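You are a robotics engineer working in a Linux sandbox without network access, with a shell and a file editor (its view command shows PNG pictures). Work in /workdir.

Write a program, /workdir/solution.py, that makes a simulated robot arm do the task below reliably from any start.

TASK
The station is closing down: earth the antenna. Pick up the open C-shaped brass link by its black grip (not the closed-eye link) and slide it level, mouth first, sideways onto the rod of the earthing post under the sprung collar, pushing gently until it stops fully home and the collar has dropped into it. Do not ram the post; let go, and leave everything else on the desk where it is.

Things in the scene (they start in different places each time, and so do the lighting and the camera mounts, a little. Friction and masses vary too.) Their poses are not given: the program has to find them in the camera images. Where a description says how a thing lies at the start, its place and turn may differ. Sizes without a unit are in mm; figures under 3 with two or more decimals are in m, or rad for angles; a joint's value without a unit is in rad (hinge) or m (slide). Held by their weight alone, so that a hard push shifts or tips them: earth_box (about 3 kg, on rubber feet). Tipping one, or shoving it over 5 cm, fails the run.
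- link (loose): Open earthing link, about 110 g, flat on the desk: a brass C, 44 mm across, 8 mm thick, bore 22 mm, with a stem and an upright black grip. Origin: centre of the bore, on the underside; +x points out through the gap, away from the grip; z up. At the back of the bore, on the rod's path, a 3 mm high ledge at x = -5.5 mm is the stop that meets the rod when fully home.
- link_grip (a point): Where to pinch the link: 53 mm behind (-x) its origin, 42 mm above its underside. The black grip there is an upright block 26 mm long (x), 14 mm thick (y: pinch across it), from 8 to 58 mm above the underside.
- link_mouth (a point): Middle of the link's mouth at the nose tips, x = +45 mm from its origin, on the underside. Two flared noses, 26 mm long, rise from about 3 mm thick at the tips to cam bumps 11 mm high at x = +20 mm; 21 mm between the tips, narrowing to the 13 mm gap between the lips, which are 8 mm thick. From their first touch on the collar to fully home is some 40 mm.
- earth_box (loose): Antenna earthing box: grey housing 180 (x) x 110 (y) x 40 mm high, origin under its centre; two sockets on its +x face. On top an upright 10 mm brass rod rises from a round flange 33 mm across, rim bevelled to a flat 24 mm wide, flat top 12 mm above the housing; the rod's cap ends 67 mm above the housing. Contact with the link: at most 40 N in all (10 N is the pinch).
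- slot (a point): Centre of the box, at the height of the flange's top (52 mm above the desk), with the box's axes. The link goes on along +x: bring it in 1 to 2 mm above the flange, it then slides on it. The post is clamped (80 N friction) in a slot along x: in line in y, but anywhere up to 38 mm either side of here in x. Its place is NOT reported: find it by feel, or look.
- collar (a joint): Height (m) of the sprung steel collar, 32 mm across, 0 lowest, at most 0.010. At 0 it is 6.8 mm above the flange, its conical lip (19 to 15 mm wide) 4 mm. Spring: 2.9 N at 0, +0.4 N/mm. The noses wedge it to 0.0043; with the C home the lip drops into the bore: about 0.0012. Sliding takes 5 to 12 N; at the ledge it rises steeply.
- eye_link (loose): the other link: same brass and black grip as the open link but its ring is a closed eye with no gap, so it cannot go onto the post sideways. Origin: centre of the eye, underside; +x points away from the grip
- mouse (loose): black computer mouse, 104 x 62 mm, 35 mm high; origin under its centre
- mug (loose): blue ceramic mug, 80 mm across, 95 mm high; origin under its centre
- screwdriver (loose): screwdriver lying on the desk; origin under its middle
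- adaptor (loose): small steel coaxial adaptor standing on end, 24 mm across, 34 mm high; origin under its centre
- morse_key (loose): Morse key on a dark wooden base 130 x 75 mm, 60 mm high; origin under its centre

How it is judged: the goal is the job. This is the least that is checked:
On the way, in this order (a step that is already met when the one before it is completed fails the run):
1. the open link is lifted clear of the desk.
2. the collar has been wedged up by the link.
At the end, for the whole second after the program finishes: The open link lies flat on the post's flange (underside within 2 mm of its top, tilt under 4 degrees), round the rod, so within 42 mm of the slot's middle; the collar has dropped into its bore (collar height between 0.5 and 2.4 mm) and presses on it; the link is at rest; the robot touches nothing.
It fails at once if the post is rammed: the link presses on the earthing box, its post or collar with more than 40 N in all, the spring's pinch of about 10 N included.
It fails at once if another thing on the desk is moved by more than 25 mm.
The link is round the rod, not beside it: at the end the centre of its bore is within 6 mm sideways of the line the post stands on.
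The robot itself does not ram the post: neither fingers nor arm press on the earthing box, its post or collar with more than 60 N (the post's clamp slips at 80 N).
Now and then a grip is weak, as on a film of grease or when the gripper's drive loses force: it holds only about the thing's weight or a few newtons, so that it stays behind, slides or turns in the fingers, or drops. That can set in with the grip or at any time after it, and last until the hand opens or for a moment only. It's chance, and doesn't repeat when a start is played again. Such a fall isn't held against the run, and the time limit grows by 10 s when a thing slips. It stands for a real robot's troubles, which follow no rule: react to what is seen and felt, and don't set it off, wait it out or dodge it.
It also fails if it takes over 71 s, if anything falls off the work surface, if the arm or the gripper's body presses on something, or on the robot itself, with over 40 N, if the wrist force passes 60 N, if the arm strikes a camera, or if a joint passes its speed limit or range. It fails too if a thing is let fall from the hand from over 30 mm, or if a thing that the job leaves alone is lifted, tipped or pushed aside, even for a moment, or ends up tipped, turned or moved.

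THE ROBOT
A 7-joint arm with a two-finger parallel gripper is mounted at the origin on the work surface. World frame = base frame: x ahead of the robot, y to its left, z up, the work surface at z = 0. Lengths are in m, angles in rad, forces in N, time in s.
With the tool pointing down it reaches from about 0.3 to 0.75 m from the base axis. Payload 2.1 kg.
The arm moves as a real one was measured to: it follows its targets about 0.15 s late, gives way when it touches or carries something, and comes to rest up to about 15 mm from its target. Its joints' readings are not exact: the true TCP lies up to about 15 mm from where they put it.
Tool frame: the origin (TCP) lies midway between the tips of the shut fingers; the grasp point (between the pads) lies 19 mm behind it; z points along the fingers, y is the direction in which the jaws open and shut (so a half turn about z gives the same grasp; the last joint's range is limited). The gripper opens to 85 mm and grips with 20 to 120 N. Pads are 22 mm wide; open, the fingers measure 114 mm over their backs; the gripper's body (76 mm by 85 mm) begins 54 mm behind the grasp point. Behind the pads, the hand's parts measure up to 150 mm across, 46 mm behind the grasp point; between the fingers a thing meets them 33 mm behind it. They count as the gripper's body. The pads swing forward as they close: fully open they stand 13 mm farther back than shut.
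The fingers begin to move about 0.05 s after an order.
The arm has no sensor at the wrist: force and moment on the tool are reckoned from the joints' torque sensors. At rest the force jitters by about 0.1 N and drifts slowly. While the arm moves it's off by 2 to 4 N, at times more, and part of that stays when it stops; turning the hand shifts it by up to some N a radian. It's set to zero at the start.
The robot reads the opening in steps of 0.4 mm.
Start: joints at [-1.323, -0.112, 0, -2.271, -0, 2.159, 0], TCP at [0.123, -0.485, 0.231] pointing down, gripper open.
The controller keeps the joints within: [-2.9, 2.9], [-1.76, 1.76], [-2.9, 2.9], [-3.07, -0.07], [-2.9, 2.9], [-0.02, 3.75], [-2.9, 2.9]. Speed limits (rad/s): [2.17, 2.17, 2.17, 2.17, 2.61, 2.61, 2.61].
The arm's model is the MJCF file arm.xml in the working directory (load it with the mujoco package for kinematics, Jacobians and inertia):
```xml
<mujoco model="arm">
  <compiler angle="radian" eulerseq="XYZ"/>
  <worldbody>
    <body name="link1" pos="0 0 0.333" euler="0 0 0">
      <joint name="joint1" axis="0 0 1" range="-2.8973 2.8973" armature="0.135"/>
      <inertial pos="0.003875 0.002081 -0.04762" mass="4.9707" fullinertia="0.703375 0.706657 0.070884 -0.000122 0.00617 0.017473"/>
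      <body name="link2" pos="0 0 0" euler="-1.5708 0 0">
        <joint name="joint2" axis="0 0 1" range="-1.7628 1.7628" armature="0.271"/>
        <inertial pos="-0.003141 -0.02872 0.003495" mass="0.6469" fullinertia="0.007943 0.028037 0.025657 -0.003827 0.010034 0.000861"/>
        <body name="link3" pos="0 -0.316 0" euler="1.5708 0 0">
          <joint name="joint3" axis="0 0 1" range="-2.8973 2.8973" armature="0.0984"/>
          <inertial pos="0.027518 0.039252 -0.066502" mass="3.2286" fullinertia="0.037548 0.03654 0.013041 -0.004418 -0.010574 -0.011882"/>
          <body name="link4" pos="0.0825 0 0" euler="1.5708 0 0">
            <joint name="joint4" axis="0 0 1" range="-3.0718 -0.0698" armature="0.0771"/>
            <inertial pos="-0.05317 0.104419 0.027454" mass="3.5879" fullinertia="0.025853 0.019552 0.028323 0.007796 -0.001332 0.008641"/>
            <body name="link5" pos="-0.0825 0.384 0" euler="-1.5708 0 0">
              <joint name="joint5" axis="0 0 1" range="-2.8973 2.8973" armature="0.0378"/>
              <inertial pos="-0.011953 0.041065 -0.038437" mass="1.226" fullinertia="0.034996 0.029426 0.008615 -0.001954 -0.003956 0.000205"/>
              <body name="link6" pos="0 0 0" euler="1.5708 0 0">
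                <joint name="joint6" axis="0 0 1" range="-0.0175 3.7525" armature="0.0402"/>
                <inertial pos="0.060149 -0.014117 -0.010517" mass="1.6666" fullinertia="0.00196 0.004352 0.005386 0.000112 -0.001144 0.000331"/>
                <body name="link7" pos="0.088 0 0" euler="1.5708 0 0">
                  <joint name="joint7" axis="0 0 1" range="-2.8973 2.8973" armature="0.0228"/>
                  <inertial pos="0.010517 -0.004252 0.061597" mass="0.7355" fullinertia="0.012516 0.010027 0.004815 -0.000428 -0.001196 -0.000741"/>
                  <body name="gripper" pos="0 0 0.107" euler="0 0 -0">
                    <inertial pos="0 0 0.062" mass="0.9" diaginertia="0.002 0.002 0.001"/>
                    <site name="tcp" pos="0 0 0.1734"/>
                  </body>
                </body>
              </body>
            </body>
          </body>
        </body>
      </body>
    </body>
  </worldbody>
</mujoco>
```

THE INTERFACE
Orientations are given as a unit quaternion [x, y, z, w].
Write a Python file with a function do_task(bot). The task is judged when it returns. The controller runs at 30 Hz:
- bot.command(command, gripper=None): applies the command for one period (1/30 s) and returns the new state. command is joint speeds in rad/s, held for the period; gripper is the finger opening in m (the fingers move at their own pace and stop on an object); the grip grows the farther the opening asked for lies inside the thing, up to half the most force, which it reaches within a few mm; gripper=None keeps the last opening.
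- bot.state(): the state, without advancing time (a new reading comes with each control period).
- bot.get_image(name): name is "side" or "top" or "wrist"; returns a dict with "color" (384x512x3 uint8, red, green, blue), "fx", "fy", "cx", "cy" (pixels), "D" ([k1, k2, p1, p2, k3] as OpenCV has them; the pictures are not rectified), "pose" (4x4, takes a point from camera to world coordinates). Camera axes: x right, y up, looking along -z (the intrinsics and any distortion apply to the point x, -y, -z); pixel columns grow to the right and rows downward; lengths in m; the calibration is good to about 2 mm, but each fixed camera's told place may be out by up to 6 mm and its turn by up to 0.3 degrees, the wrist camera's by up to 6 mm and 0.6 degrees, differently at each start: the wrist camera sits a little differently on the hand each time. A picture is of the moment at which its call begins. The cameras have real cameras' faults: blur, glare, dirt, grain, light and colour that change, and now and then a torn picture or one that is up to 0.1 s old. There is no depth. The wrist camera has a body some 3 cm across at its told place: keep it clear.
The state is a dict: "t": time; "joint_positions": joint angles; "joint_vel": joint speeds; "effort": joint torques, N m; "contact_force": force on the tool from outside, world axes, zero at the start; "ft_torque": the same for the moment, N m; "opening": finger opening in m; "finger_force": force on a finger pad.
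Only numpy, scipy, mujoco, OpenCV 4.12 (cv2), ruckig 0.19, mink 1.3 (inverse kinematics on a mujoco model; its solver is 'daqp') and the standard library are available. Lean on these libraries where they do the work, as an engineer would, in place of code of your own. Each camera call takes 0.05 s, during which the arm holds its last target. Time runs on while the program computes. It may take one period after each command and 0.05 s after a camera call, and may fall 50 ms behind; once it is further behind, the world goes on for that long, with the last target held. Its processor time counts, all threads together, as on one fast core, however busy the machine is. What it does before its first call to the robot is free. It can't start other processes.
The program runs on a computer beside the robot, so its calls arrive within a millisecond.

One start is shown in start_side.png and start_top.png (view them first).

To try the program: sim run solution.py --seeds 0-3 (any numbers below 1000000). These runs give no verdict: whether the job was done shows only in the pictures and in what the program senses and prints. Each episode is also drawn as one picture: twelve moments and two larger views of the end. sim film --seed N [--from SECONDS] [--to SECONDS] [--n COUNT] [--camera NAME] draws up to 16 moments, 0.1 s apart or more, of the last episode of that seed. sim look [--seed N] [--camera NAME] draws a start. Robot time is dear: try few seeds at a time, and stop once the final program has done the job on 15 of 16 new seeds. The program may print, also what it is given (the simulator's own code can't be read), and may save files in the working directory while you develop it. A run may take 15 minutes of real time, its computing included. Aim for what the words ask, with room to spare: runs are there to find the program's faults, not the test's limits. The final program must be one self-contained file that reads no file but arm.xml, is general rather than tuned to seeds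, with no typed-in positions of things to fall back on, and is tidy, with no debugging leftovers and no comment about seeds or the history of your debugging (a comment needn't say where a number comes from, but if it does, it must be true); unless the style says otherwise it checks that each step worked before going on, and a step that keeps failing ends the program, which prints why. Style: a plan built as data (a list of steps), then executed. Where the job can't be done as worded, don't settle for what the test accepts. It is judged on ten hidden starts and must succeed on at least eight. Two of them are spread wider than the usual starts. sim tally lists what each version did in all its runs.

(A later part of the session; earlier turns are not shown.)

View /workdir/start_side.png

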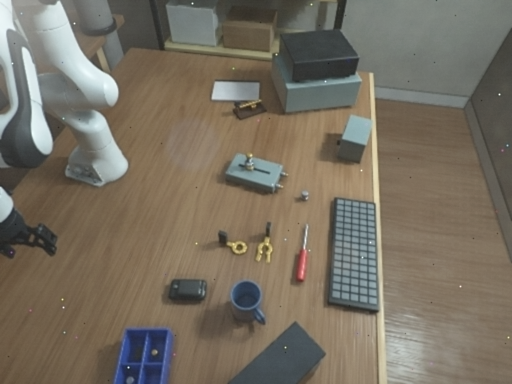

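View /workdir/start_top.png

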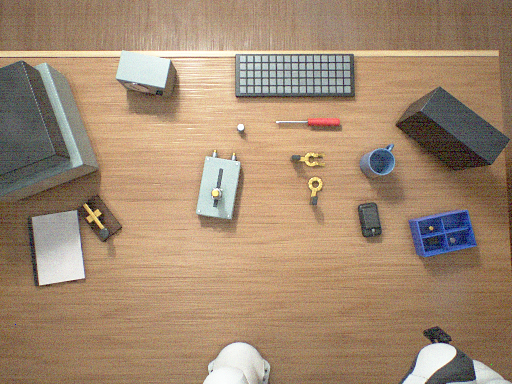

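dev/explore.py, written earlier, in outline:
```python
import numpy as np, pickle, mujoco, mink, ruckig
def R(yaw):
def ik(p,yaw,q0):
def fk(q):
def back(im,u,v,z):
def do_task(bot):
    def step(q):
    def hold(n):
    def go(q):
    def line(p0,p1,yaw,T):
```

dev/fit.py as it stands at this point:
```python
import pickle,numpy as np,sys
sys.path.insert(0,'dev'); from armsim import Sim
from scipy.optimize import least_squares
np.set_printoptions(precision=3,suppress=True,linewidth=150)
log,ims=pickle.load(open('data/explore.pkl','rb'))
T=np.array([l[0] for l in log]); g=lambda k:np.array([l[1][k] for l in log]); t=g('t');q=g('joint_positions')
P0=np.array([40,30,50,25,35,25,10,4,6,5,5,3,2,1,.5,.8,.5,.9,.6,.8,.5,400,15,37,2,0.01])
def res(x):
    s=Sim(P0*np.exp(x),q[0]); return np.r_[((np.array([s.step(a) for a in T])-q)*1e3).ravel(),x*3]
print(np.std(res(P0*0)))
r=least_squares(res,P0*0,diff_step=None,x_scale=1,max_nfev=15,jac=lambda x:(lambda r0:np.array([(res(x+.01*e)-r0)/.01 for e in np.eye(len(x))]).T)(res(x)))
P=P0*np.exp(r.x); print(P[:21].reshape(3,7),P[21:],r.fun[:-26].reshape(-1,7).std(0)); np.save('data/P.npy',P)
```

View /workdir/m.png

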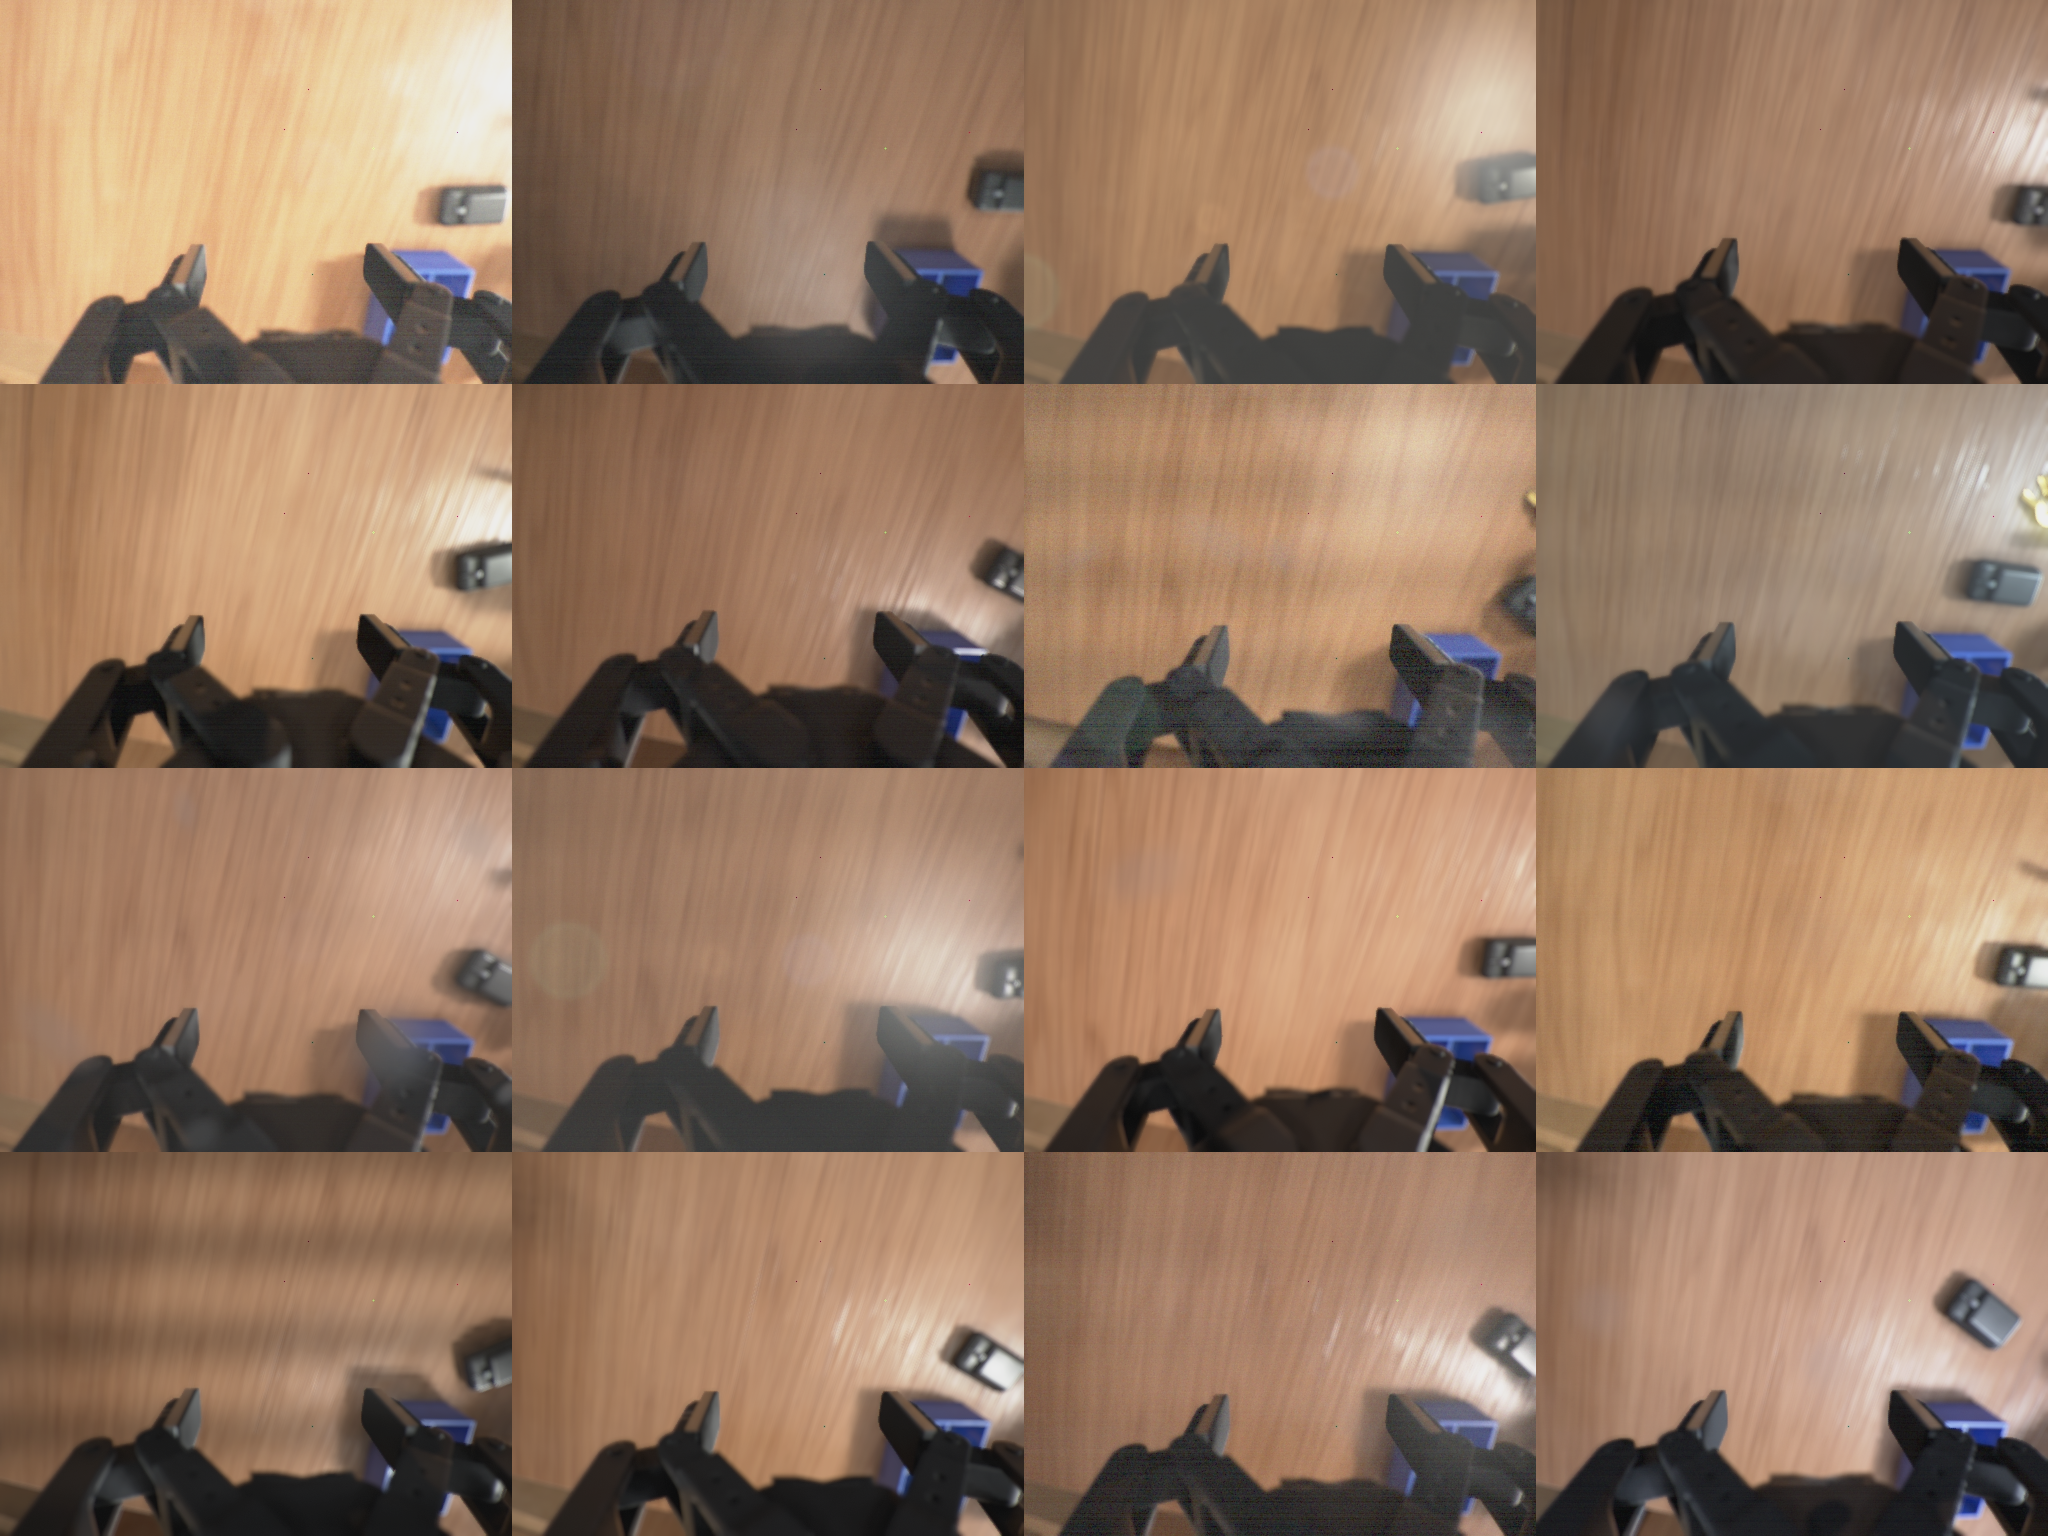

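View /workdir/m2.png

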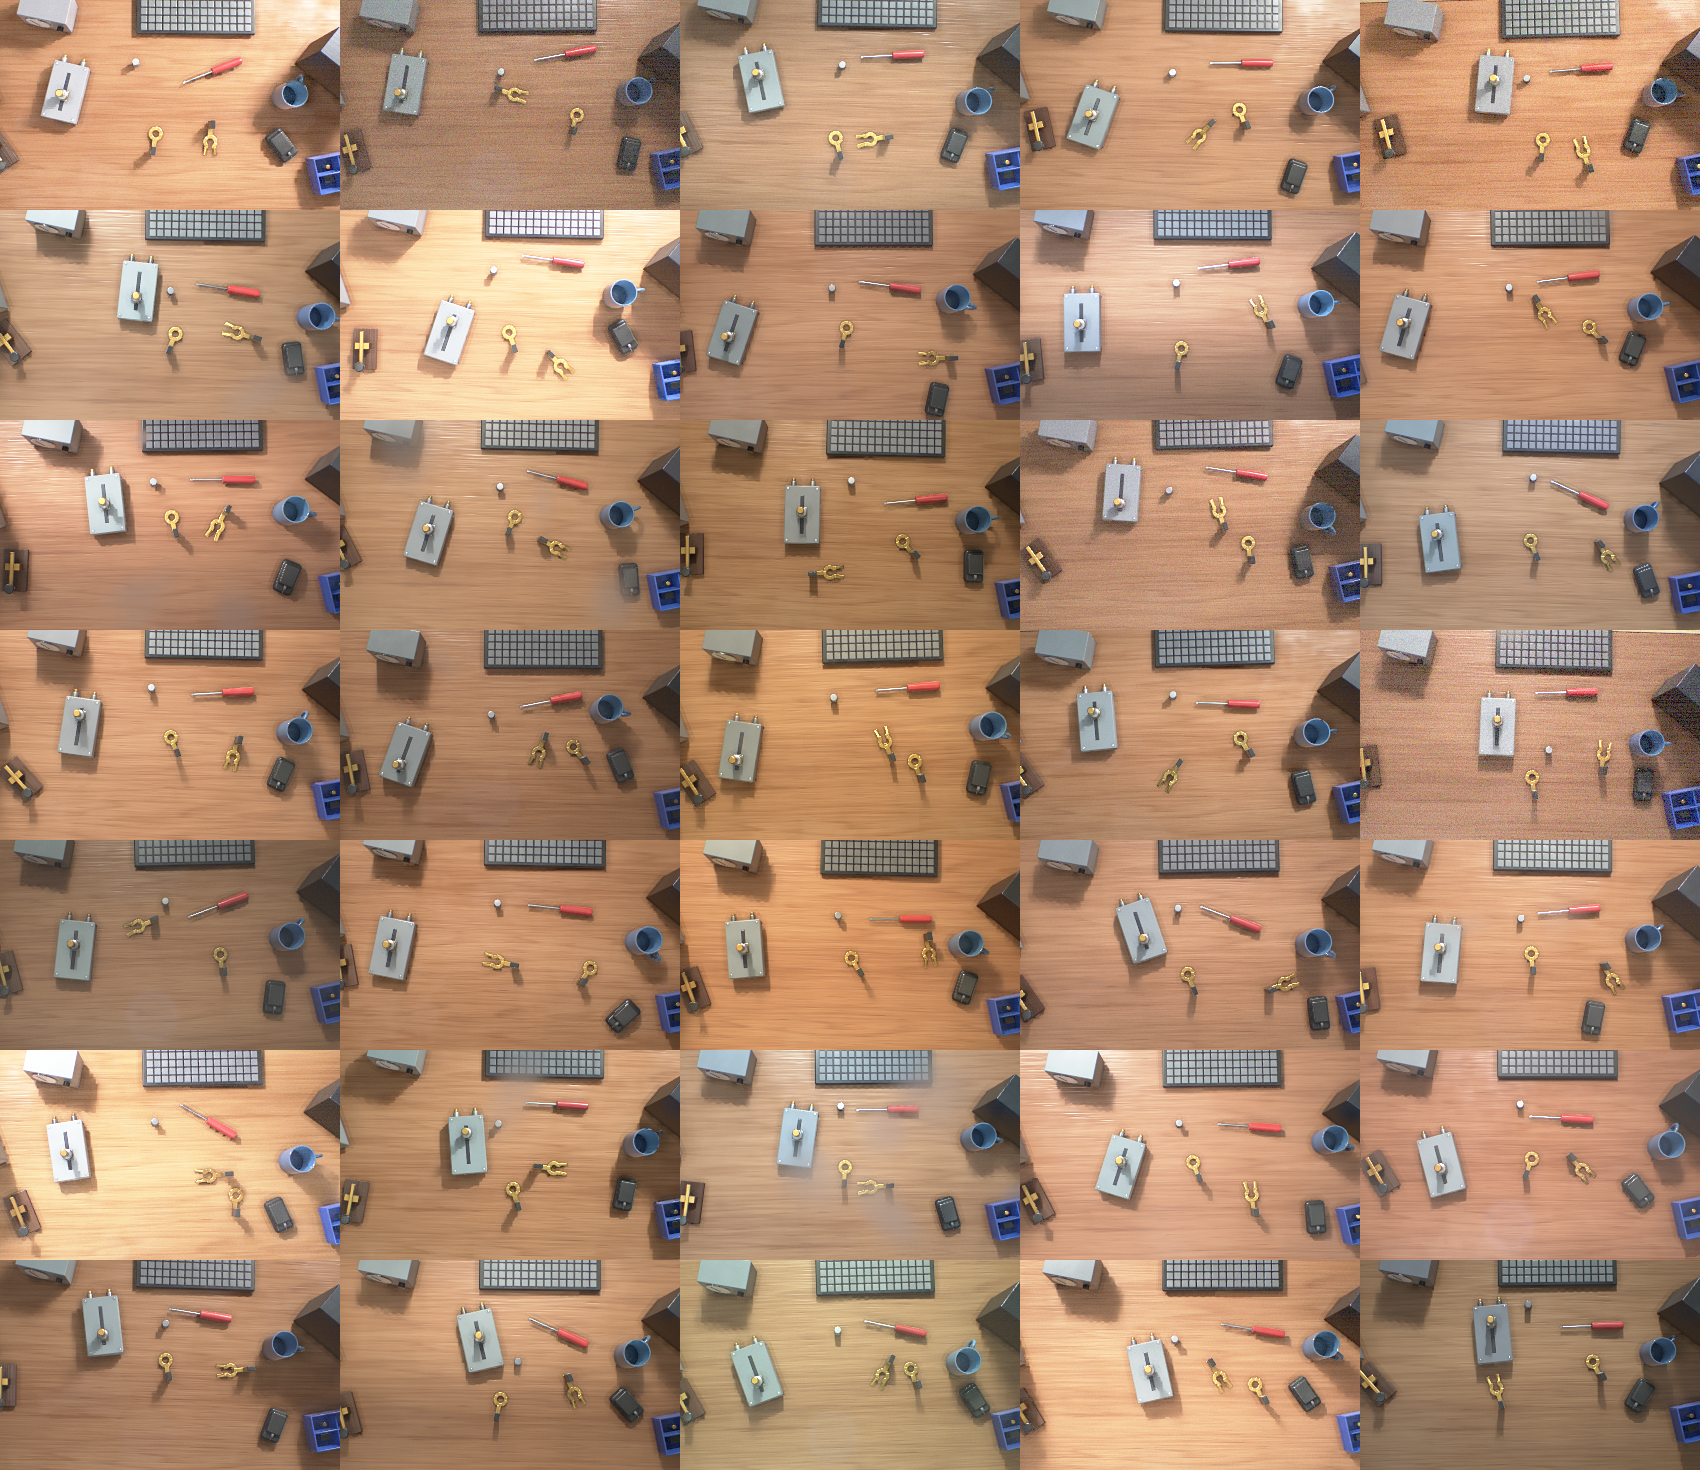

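```bash
cd /workdir; cat > dev/part_vision.py <<'E'
"""Earth the antenna: pick up the open brass link and slide it onto the earthing post.

The top camera finds the box and the link roughly; the wrist camera, which is kept on the side of
the link's mouth, measures them closely and watches the link in the hand. The height of the flange
and the end of the slide are found by feel. Units: m, rad, N, s.
"""
from collections import namedtuple

import cv2
import mink
import mujoco
import numpy as np
import ruckig
from scipy.interpolate import CubicSpline
from scipy.optimize import least_squares
from scipy.spatial.transform import Rotation

cv2.setNumThreads(1)

MM = 1e-3
DT = 1 / 30
X, Y, Z, ROLL, PITCH, YAW = range(6)

BOX_HALF = (90 * MM, 55 * MM)
SLOT_HALF = (60 * MM, 5 * MM)
HOUSING_TOP, FLANGE_TOP, CAP_TOP = 40 * MM, 52 * MM, 107 * MM
CAP_RADIUS, FLANGE_RADIUS = 11.5 * MM, 16.5 * MM
POST_RANGE = 38 * MM
LINK_TOP, GRIP_TOP, GRIP_X, MOUTH_X = 8 * MM, 58 * MM, -53 * MM, 45 * MM
PAD_SWING = 13 * MM


class StepFailed(Exception):
    """A step did not do what it should; `resume` names the step to go on from, if not its usual."""

    def __init__(self, why, resume=None):
        super().__init__(why)
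        self.resume = resume


# ---------------------------------------------------------------- geometry

def frame(x=0.0, y=0.0, z=0.0, roll=0.0, pitch=0.0, yaw=0.0):
    pose = np.eye(4)
    pose[:3, :3] = Rotation.from_euler("xyz", [roll, pitch, yaw]).as_matrix()
    pose[:3, 3] = x, y, z
    return pose


def apply(pose, points):
    return np.asarray(points) @ pose[:3, :3].T + pose[:3, 3]


def between(a, b):
    """Pose b as seen from pose a."""
    return np.linalg.inv(a) @ b


def heading(pose):
    return np.arctan2(pose[1, 0], pose[0, 0])


# An outline is an array of rows: point (3), outward normal (3), height of the wall below the point.

def straight_edge(start, end, spacing, wall=False):
    """Outline along a line, with the body on its left as seen from above."""
    start, end = np.array(start, float), np.array(end, float)
    along = end - start
    count = max(2, round(np.linalg.norm(along) / spacing))
    points = start + np.outer((np.arange(count) + 0.5) / count, along)
    normal = np.array([along[1], -along[0], 0]) / np.hypot(*along[:2])
    return np.c_[points, np.tile(normal, (count, 1)), points[:, 2] * wall]


def round_edge(radius, z, first, last, count, hole=False, wall=0.0):
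    angles = np.radians(np.linspace(first, last, count))
    radial = np.c_[np.cos(angles), np.sin(angles), np.zeros(count)]
    return np.c_[radius * radial + [0, 0, z], -radial if hole else radial, np.full(count, wall)]


def rectangle_edge(half, z, spacing):
    corners = [(half[0] * a, half[1] * b, z) for a, b in ((1, -1), (1, 1), (-1, 1), (-1, -1))]
    return np.vstack([straight_edge(corners[i - 1], corners[i], spacing)[1:-1] for i in range(4)])


def mirrored(outline):
    return np.vstack([outline, outline * [1, -1, 1, 1, -1, 1, 1]])


LINK_OUTLINE = mirrored(np.vstack([
    round_edge(22, 8, 65, 150, 14, wall=8),
    round_edge(11, 8, 55, 120, 6, hole=True, wall=8),
    straight_edge((-25, 8, 8), (-37, 8, 8), 2.5, wall=True),
    straight_edge((21, 6.8, 11), (43, 10.2, 3.5), 2.5, wall=True),
    straight_edge((45, 12, 3), (44, 20.5, 3), 1.5, wall=True),
    straight_edge((41, 22, 4), (20, 18.5, 11), 2.5, wall=True),
])) * [MM, MM, MM, 1, 1, 1, MM]
BOX_OUTLINE = rectangle_edge(BOX_HALF, HOUSING_TOP, 6 * MM)
SLOT_OUTLINE = rectangle_edge(SLOT_HALF, HOUSING_TOP, 2.5 * MM)
CAP_OUTLINE = round_edge(CAP_RADIUS, CAP_TOP, 0, 350, 36)


# Shapes tell which points (x, y) of a thing's own frame it covers, seen from above.

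def link_shape(x, y):
    x, y, r = x / MM, abs(y) / MM, np.hypot(x, y) / MM
    flare = 6.5 + np.clip(x - 19, 0, None) * 4 / 26
    ring = (r > 11) & (r < 22) & ((x < 0) | (y > 6.5))
    noses = (x > 10) & (x < 45) & (y > flare) & (y < flare + 12)
    return ring | noses | ((x > -40) & (x < -11) & (y < 8))


def box_shape(x, y):
    return (abs(x) < BOX_HALF[0]) & (abs(y) < BOX_HALF[1])


def slot_shape(x, y):
    return (abs(x) < SLOT_HALF[0]) & (abs(y) < SLOT_HALF[1])


def cap_shape(x, y):
    return np.hypot(x, y) < CAP_RADIUS


# ---------------------------------------------------------------- vision

class View:
    """The median of some pictures from a camera at rest, and its calibration."""

    def __init__(self, shots, shift=(0, 0, 0)):
        self.shot = shots[-1]
        self.pose = self.shot["pose"] @ frame(*shift)
        pictures = [shot["color"] for shot in shots]
        if len(pictures) == 3:
            a, b, c = pictures
            pictures = [np.maximum(np.minimum(a, b), np.minimum(np.maximum(a, b), c))]
        self.image = np.mean(pictures, axis=0, dtype=np.float32)

    def project(self, points):
        local = (points - self.pose[:3, 3]) @ self.pose[:3, :3]
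        x, y = -local[..., 0] / local[..., 2], local[..., 1] / local[..., 2]
        k1, k2, p1, p2, k3 = self.shot["D"]
        r2 = np.minimum(x * x + y * y, 2.0)
        radial = 1 + r2 * (k1 + r2 * (k2 + r2 * k3))
        u = x * radial + 2 * p1 * x * y + p2 * (r2 + 2 * x * x)
        v = y * radial + 2 * p2 * x * y + p1 * (r2 + 2 * y * y)
        return np.stack([self.shot["fx"] * u + self.shot["cx"], self.shot["fy"] * v + self.shot["cy"]], -1)

    def colours(self, pixels):
        return cv2.remap(self.image, np.float32(pixels), None, cv2.INTER_LINEAR, borderMode=cv2.BORDER_REPLICATE)

    def shows(self, pixels, margin=4):
        height, width = self.image.shape[:2]
        return np.all((pixels >= margin) & (pixels < [width - margin, height - margin]), axis=-1)

    def flattened(self, plane, half, cell):
        """The picture laid on the xy plane of a pose: (colours, x, y), with x along the columns."""
        x, y = np.meshgrid(*[np.arange(-round(h / cell), round(h / cell) + 1) * cell for h in half])
        return self.colours(self.project(apply(plane, np.dstack([x, y, 0 * x])))), x, y


def contrast(inside, outside):
    """The mix of colours that best tells two sets of pixels apart, and how well it does (0 to 1)."""
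    step = inside.mean(0) - outside.mean(0)
    spread = (np.cov(inside.T) + np.cov(outside.T)) / 2 + 2 * np.eye(3)
    mix = np.linalg.solve(spread, step)
    distance = mix @ step
    return mix / max(distance, 1e-9), distance / (distance + 4)


def stencil(shape, yaw, radius, cell, border):
    """Weights that take the mean over a turned shape less the mean over a border round it."""
    count = round(radius / cell)
    x, y = np.meshgrid(*[(np.arange(6 * count + 3) - 3 * count - 1) * cell / 3] * 2)
    cover = shape(x * np.cos(yaw) + y * np.sin(yaw), y * np.cos(yaw) - x * np.sin(yaw))
    near = cv2.distanceTransform(np.uint8(~cover), cv2.DIST_L2, 3) * cell / 3 < border
    inner, rim = (cv2.resize(np.float32(m), (2 * count + 1,) * 2, interpolation=cv2.INTER_AREA)
                  for m in (cover, near & ~cover))
    return inner / inner.sum() - rim / rim.sum()


def match_shape(colours, shape, yaws, radius, cell, border):
    """For each yaw and cell, how much a shape stands out there, in any colour."""
    window = (2 * round(radius / cell) + 1,) * 2
    colours = colours - colours.mean((0, 1))
    mean = cv2.blur(colours, window)
    spread = np.stack([cv2.blur(colours * colours[..., [c]], window) - mean * mean[..., [c]] for c in range(3)], -1)
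    weight = np.linalg.inv(spread + 3 * np.eye(3, dtype=np.float32))
    scores = []
    for yaw in yaws:
        step = cv2.filter2D(colours, -1, stencil(shape, yaw, radius, cell, border))
        scores.append(np.einsum("...i,...ij,...j->...", step, weight, step))
    return np.array(scores)


def peaks(scores, x, y, yaws, count, apart):
    """The best places (x, y, yaw) in a stack of score maps, some way apart."""
    best = scores.max(0)
    for _ in range(count):
        at = np.unravel_index(best.argmax(), best.shape)
        yield x[at], y[at], yaws[scores[:, at[0], at[1]].argmax()]
        best[np.hypot(x - x[at], y - y[at]) < apart] = -np.inf


Fit = namedtuple("Fit", "pose support")


def fit_outlines(view, outlines, pose, free, hidden=None, reaches=(7, 4, 3), swell=1.0):
    """Refine the `free` parts of a pose so that outlines lie on the picture's edges.

    Blur makes bright things swell, so each outline may also grow, by about `swell` pixels.
    The support is the share of the outlines' points that end up on an edge.
    """
    for reach in reaches:
        found = [find_edges(view, outline, pose, reach, hidden) for outline in outlines]
        points, normals, edges, strength = (np.concatenate(part) for part in zip(*found))
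        if len(points) < 8:
            return Fit(pose, 0.0)
        group = np.concatenate([np.full(len(f[0]), i) for i, f in enumerate(found)])
        weight = np.clip(strength / 0.5, 0, 1)

        def moved(values):
            change = np.zeros(6)
            change[free] = values[:len(free)]
            return pose @ frame(*change[:3] * MM, *change[3:] * 0.02)

        def misses(values):
            pixels = view.project(apply(moved(values), points))
            return np.sum((pixels - edges) * normals, axis=1) + values[len(free):][group]

        def residuals(values):
            return np.r_[weight * misses(values), 0.02 * values[:len(free)], values[len(free):] * 0.5 / swell]

        values = least_squares(residuals, np.zeros(len(free) + len(outlines)), loss="cauchy",
                               f_scale=reach / 5, max_nfev=12, xtol=1e-2, ftol=1e-3).x
        support = np.mean((abs(misses(values)) < 1.5) & (strength > 0.25))
        pose = moved(values)
    return Fit(pose, support)


def find_edges(view, outline, pose, reach, hidden):
    """Look along each outline point's normal for an edge: (points, normals, edge pixels, strengths)."""
    points, outward = outline[:, :3].copy(), outline[:, 3:6]
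    eye = between(pose, view.pose)[:3, 3]
    wall_in_sight = np.sum((eye - points) * outward, axis=1) > 0
    points[:, 2] -= wall_in_sight * outline[:, 6] / 2
    world = apply(pose, points)
    pixels = view.project(world)
    keep = view.shows(pixels, reach + 3)
    if hidden is not None:
        keep &= ~hidden(world)
    if keep.sum() < 4:
        return np.empty((0, 3)), np.empty((0, 2)), np.empty((0, 2)), np.empty(0)
    points, outward, pixels = points[keep], outward[keep], pixels[keep]
    tangents = view.project(apply(pose, points + np.cross([0, 0, MM], outward))) - pixels
    tangents /= np.linalg.norm(tangents, axis=1, keepdims=True)
    normals = tangents[:, ::-1] * [-1, 1]
    steps = np.arange(-reach - 4, reach + 4.01, 0.25)
    lines = pixels[:, None] + steps[:, None] * normals[:, None]
    profiles = np.mean([view.colours(lines + side * tangents[:, None]) for side in (-1.5, 0, 1.5)], axis=0)
    mix, _ = contrast(profiles[:, abs(steps + 4) < 1].reshape(-1, 3), profiles[:, abs(steps - 4) < 1].reshape(-1, 3))
    level = cv2.GaussianBlur(profiles @ mix, (21, 1), 4, borderType=cv2.BORDER_REPLICATE)
    fall, steps = level[:, :-16] - level[:, 16:], steps[8:-8]
    best = np.argmax(fall * np.exp(-0.5 * (steps / (2 * reach)) ** 2) * (abs(steps) <= reach), axis=1)
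    return points, normals, pixels + steps[best, None] * normals, fall[np.arange(len(best)), best]


def shadow_of(view, body, shape, heights, margin):
    """A test of which world points a body's shape, at some heights of its frame, hides from a view."""
    eye = between(body, view.pose)[:3, 3]

    def hidden(points):
        rays = apply(np.linalg.inv(body), points) - eye
        covered = np.zeros(len(points), bool)
        for height in heights:
            x, y, _ = (eye + rays * (height - eye[2]) / rays[:, [2]]).T
            for dx, dy in ((margin, 0), (-margin, 0), (0, margin), (0, -margin)):
                covered |= shape(x + dx, y + dy)
        return covered
    return hidden


def desk_map(view, height, cell):
    """The part of the desk that the arm can work on, at a height: (colours, x, y)."""
    middle = 0.52
    colours, x, y = view.flattened(frame(middle, 0, height), (0.34, 0.58), cell)
    return colours, x + middle, y


def spot_boxes(view):
    """Likely poses of the box in a fixed camera's view, best first: grey, with a dark slot."""
    cell, yaws = 4 * MM, np.radians(np.arange(-84, 91, 6))
    colours, x, y = desk_map(view, HOUSING_TOP, cell)
    greyness = (colours[..., 2] - colours[..., 0]) / (colours.sum(-1) + 60)
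    light = np.log(colours.sum(-1) + 60)
    scores = []
    for yaw in yaws:
        grey = cv2.filter2D(greyness, -1, stencil(box_shape, yaw, 120 * MM, cell, 14 * MM))
        slot = cv2.filter2D(light, -1, -stencil(slot_shape, yaw, 80 * MM, cell, 16 * MM))
        scores.append(np.maximum(grey, 0) ** 2 * np.clip(slot, 0, 0.15))
    return [frame(px, py, yaw=yaw) for px, py, yaw in peaks(np.array(scores), x, y, yaws, 3, 80 * MM)]


def link_likeness(view, pose):
    """How much the picture looks like the open link at a pose (0 to 1): its brass and its dark grip."""
    colours, x, y = view.flattened(pose @ frame(z=LINK_TOP), (52 * MM, 30 * MM), 2 * MM)
    brass = link_shape(x, y)
    depth = cv2.distanceTransform(np.uint8(brass), cv2.DIST_L2, 3)
    gap = cv2.distanceTransform(np.uint8(~brass), cv2.DIST_L2, 3)
    body, around = (depth > 1.2) & (x > -32 * MM), (gap > 1.2) & (gap < 4.5) & (x > -32 * MM)
    mix, quality = contrast(colours[body], colours[around])
    level = colours @ mix - (colours[around] @ mix).mean()
    mouth = min(level[body & (x > 22 * MM) & (side * y > 0)].mean() for side in (1, -1))
    grip = view.flattened(pose @ frame(GRIP_X, 0, GRIP_TOP - 12 * MM), (8 * MM, 3 * MM), 2 * MM)[0]
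    darkness = 1 - grip[..., 0].mean() / np.median(colours[around][:, 0])
    return quality * np.clip(mouth / 0.7, 0, 1) * (0.5 + np.clip(2 * darkness, 0, 0.5))


def rank_links(view, poses):
    ranked = sorted(((link_likeness(view, pose), pose) for pose in poses), key=lambda pair: -pair[0])
    return [Fit(pose, likeness) for likeness, pose in ranked]


def spot_links(view):
    """Likely poses of the open link in a fixed camera's view, best first."""
    cell, yaws = 2.5 * MM, np.radians(np.arange(0, 360, 10))
    colours, x, y = desk_map(view, LINK_TOP, cell)
    scores = match_shape(colours, link_shape, yaws, 56 * MM, cell, 8 * MM)
    places = peaks(scores * (abs(np.hypot(x, y) - 0.53) < 0.28), x, y, yaws, 12, 25 * MM)
    return rank_links(view, [frame(px, py, yaw=yaw) for px, py, yaw in places])


def measure_link(view, guess):
    """The pose of the link lying on the desk, from a wrist view near a guess."""
    cell, yaws = 1.5 * MM, np.radians(np.arange(-24, 25, 4))
    colours, x, y = view.flattened(guess @ frame(z=LINK_TOP), (95 * MM, 85 * MM), cell)
    scores = match_shape(colours, link_shape, yaws, 56 * MM, cell, 6 * MM) * (np.hypot(x, y) < 45 * MM)
    starts = [guess @ frame(px, py, yaw=yaw) for px, py, yaw in peaks(scores, x, y, yaws, 3, 10 * MM)]
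    return fit_outlines(view, [LINK_OUTLINE], rank_links(view, starts)[0].pose, [X, Y, Z, YAW], reaches=(6, 4, 3, 3))


def measure_box(view, guess):
    """The pose of the box and the post's place along its slot, from a wrist view above it."""
    cell, yaws = 2 * MM, np.radians(np.arange(-12, 13, 2))
    colours, x, y = view.flattened(guess @ frame(z=HOUSING_TOP), (150 * MM, 120 * MM), cell)
    greyness = (colours[..., 2] - colours[..., 0]) / (colours.sum(-1) + 60)
    scores = np.array([cv2.filter2D(greyness, -1, stencil(box_shape, yaw, 120 * MM, cell, 12 * MM)) for yaw in yaws])
    px, py, yaw = next(peaks(scores * (np.hypot(x, y) < 45 * MM), x, y, yaws, 1, 0))
    rough = fit_outlines(view, [BOX_OUTLINE], guess @ frame(px, py, yaw=yaw), [X, Y, Z, YAW], reaches=(10, 6)).pose

    colours, x, y = view.flattened(rough @ frame(z=CAP_TOP), (70 * MM, 30 * MM), MM)
    yellow = np.minimum(colours[..., 0], colours[..., 1]) - colours[..., 2]
    scores = cv2.filter2D(yellow, -1, stencil(cap_shape, 0, 18 * MM, MM, 5 * MM))
    in_slot = (abs(x) < POST_RANGE + 5 * MM) & (abs(y) < 5 * MM)
    px, py, _ = next(peaks((scores * in_slot)[None], x, y, [0], 1, 0))
    cap = fit_outlines(view, [CAP_OUTLINE], rough @ frame(px, py), [X, Y], reaches=(4, 3))

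    hidden = shadow_of(view, cap.pose, cap_shape, [HOUSING_TOP, FLANGE_TOP, 80 * MM, CAP_TOP], 10 * MM)
    box = fit_outlines(view, [BOX_OUTLINE, SLOT_OUTLINE], rough, [X, Y, Z, YAW], hidden, reaches=(4, 3))
    return box, cap


def measure_camera_shift(view, tool, opening):
    """Where the wrist camera really sits, in its own axes, from the tips of the open fingers."""
    pads = mirrored(straight_edge((-4 * MM, opening / 2, 0), (9 * MM, opening / 2, 0), 1.5 * MM))
    told = tool @ frame(z=-PAD_SWING, roll=np.pi)
    seen = fit_outlines(view, [pads], told, [Y, Z], reaches=(16, 8, 4), swell=0.01)
    shift = view.pose[:3, :3].T @ (told - seen.pose)[:3, 3]
    return shift if seen.support > 0.7 and np.linalg.norm(shift) < 12 * MM else np.zeros(3)
E
cat > dev/t_coarse.py <<'E'
import sys,pickle,time; sys.path.insert(0,'dev')
exec(open(sys.argv[1] if len(sys.argv)>1 else 'dev/part_vision.py').read())
import glob
pr=pickle.load(open('data/probe0.pkl','rb')); out=[]
N=len(glob.glob('data/look/top*'))
for s in range(N):
    sh=dict(pr['top']); im=cv2.imread(f'data/look/top{s}.png'); sh['color']=im[...,::-1].copy(); v=View([sh])
    t=time.process_time(); b=spot_boxes(v); t1=time.process_time(); L=spot_links(v); t2=time.process_time()
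    print(s,[round(float(l.support),2) for l in L[:3]],round(t1-t,2),round(t2-t1,2))
    for P,O,c in ((b[0],BOX_OUTLINE,(0,0,255)),(L[0].pose,LINK_OUTLINE[::3],(255,0,0))):
        for p in v.project(apply(P,O[:,:3])): cv2.circle(im,tuple(np.round(p).astype(int)),0,c,-1)
    cv2.circle(im,tuple(np.round(v.project(apply(L[0].pose,[.07,0,0]))).astype(int)),3,(0,255,0),-1)
    out.append(im[80:260,130:410])
for k in range(0,N,48): cv2.imwrite(f'm{k//48}.png',np.vstack([np.hstack(out[i:i+6]) for i in range(k,k+48,6)]))
E
python dev/t_coarse.py
cat > dev/t_fine.py <<'E'
import sys,pickle,time; sys.path.insert(0,'dev')
exec(open('dev/part_vision.py').read()); from explore import fk
np.set_printoptions(precision=2,suppress=True)
pr=pickle.load(open('data/probe0.pkl','rb')); log,ims=pickle.load(open('data/explore.pkl','rb'))
tool=fk(np.array([-1.323,-0.11,0,-2.2703,0,2.1591,0]))
for s in range(16):
    sh=dict(pr['wrist']); sh['color']=cv2.imread(f'data/look/wrist{s}.png')[...,::-1].copy(); print(s,measure_camera_shift(View([sh]),tool,.08557)*1e3)
top=View([pr['top']]); L=spot_links(top)[0].pose; B=spot_boxes(top)[0]; out=[]
def draw(v,*po):
    im=cv2.resize(np.uint8(v.image[...,::-1]),None,fx=3,fy=3,interpolation=cv2.INTER_CUBIC)
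    for P,O in po:
        for p in v.project(apply(P,O[:,:3])): cv2.circle(im,tuple(np.round(p*3+1).astype(int)),1,(255,0,0),-1)
    return im[:700,500:1100]
for k in (0,1):
    v=View([ims[k][1]]); t=time.process_time(); f=measure_link(v,L); print(f.pose[:3,3]*1e3,heading(f.pose),f.support,link_likeness(v,f.pose),time.process_time()-t); out.append(draw(v,(f.pose,LINK_OUTLINE)))
v=View([ims[2][1]]); t=time.process_time(); f,c=measure_box(v,B); print(f.pose[:3,3]*1e3,heading(f.pose),f.support,between(f.pose,c.pose)[:3,3]*1e3,c.support,time.process_time()-t); out.append(draw(v,(f.pose,BOX_OUTLINE),(f.pose,SLOT_OUTLINE),(c.pose,CAP_OUTLINE)))
for k in (3,4,5):
    v=View([ims[k][1]]); g=fit_outlines(v,[BOX_OUTLINE,SLOT_OUTLINE],f.pose,[X,Y,Z,YAW]); print(between(f.pose,g.pose)[:3,3]*1e3,g.support)
cv2.imwrite('m.png',np.hstack(out))
E
python dev/t_fine.py
```

View /workdir/m0.png

View /workdir/m.png

```text
0 [0.94, 0.24, 0.22] 0.29 1.76
1 [0.79, 0.37, 0.18] 0.23 1.39
2 [0.77, 0.24, 0.14] 0.22 1.31
3 [0.88, 0.25, 0.23] 0.22 1.32
4 [0.86, 0.2, 0.09] 0.2 1.73
5 [0.89, 0.21, 0.2] 0.27 1.56
6 [0.57, 0.16, 0.13] 0.28 1.6
7 [0.85, 0.23, 0.21] 0.27 1.69
8 [0.9, 0.19, 0.1] 0.3 1.76
9 [0.62, 0.17, 0.13] 0.32 1.6
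10 [0.92, 0.23, 0.13] 0.26 1.58
11 [0.65, 0.34, 0.27] 0.26 1.6
12 [0.52, 0.2, 0.14] 0.25 1.38
13 [0.73, 0.22, 0.17] 0.29 1.64
14 [0.92, 0.22, 0.07] 0.2 1.32
15 [0.88, 0.22, 0.15] 0.21 1.21
16 [0.79, 0.22, 0.13] 0.2 1.47
17 [0.9, 0.25, 0.24] 0.27 1.53
18 [0.83, 0.39, 0.22] 0.19 1.17
19 [0.9, 0.2, 0.19] 0.2 1.13
20 [0.64, 0.41, 0.22] 0.2 1.6
21 [0.88, 0.19, 0.12] 0.32 1.79
22 [0.92, 0.24, 0.23] 0.31 1.6
23 [0.89, 0.21, 0.18] 0.27 1.23
24 [0.85, 0.2, 0.17] 0.27 1.57
25 [0.83, 0.22, 0.18] 0.27 1.65
26 [0.81, 0.22, 0.16] 0.27 1.58
27 [0.85, 0.21, 0.08] 0.3 1.77
28 [0.88, 0.19, 0.17] 0.32 1.8
29 [0.81, 0.21, 0.09] 0.31 1.73
30 [0.88, 0.2, 0.17] 0.3 1.74
31 [0.76, 0.21, 0.19] 0.3 1.75
32 [0.91, 0.2, 0.19] 0.31 1.75
33 [0.9, 0.23, 0.21] 0.31 1.75
34 [0.81, 0.19, 0.11] 0.27 1.72
35 [0.87, 0.34, 0.21] 0.21 1.76
36 [0.82, 0.19, 0.17] 0.27 1.24
37 [0.2, 0.12, 0.07] 0.31 1.69
38 [0.81, 0.23, 0.2] 0.31 1.72
39 [0.64, 0.25, 0.09] 0.3 1.71
40 [0.75, 0.23, 0.21] 0.27 1.68
41 [0.85, 0.17, 0.11] 0.29 1.61
42 [0.88, 0.22, 0.2] 0.3 1.67
43 [0.85, 0.2, 0.19] 0.3 1.56
44 [0.87, 0.2, 0.19] 0.21 1.22
45 [0.89, 0.2, 0.19] 0.21 1.29
46 [0.88, 0.24, 0.16] 0.2 1.38
47 [0.9, 0.2, 0.12] 0.21 1.38
0 [-3.06  0.51 -1.76]
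1 [0. 0. 0.]
2 [-2.07 -0.14  0.47]
3 [-1.39  0.82 -2.82]
4 [-1.3  -1.17  3.99]
5 [-2.73 -0.55  1.87]
6 [-3.09  1.23 -4.22]
7 [ 0.42  0.5  -1.7 ]
8 [ 0.84  0.33 -1.11]
9 [-0.76  2.15 -7.36]
10 [ 2.58 -0.76  2.6 ]
11 [-3.03 -0.4   1.37]
12 [-0.89  1.02 -3.51]
13 [-4.24  0.82 -2.83]
14 [0. 0. 0.]
15 [0. 0. 0.]
[545.36 -90.76   7.04] -1.0206371060138428 0.9387755102040817 0.855731762636173 0.17270762600000023
[545.02 -89.34   6.35] -1.023135700673143 0.8979591836734694 0.853012791462187 0.1458178349999999
[ 374.14 -559.02    0.  ] 0.20943951023931953 0.0 [13. -2.  0.] 0.0 0.07804571100000013
[0. 0. 0.] 0.0
[0. 0. 0.] 0.0
[0. 0. 0.] 0.0
```

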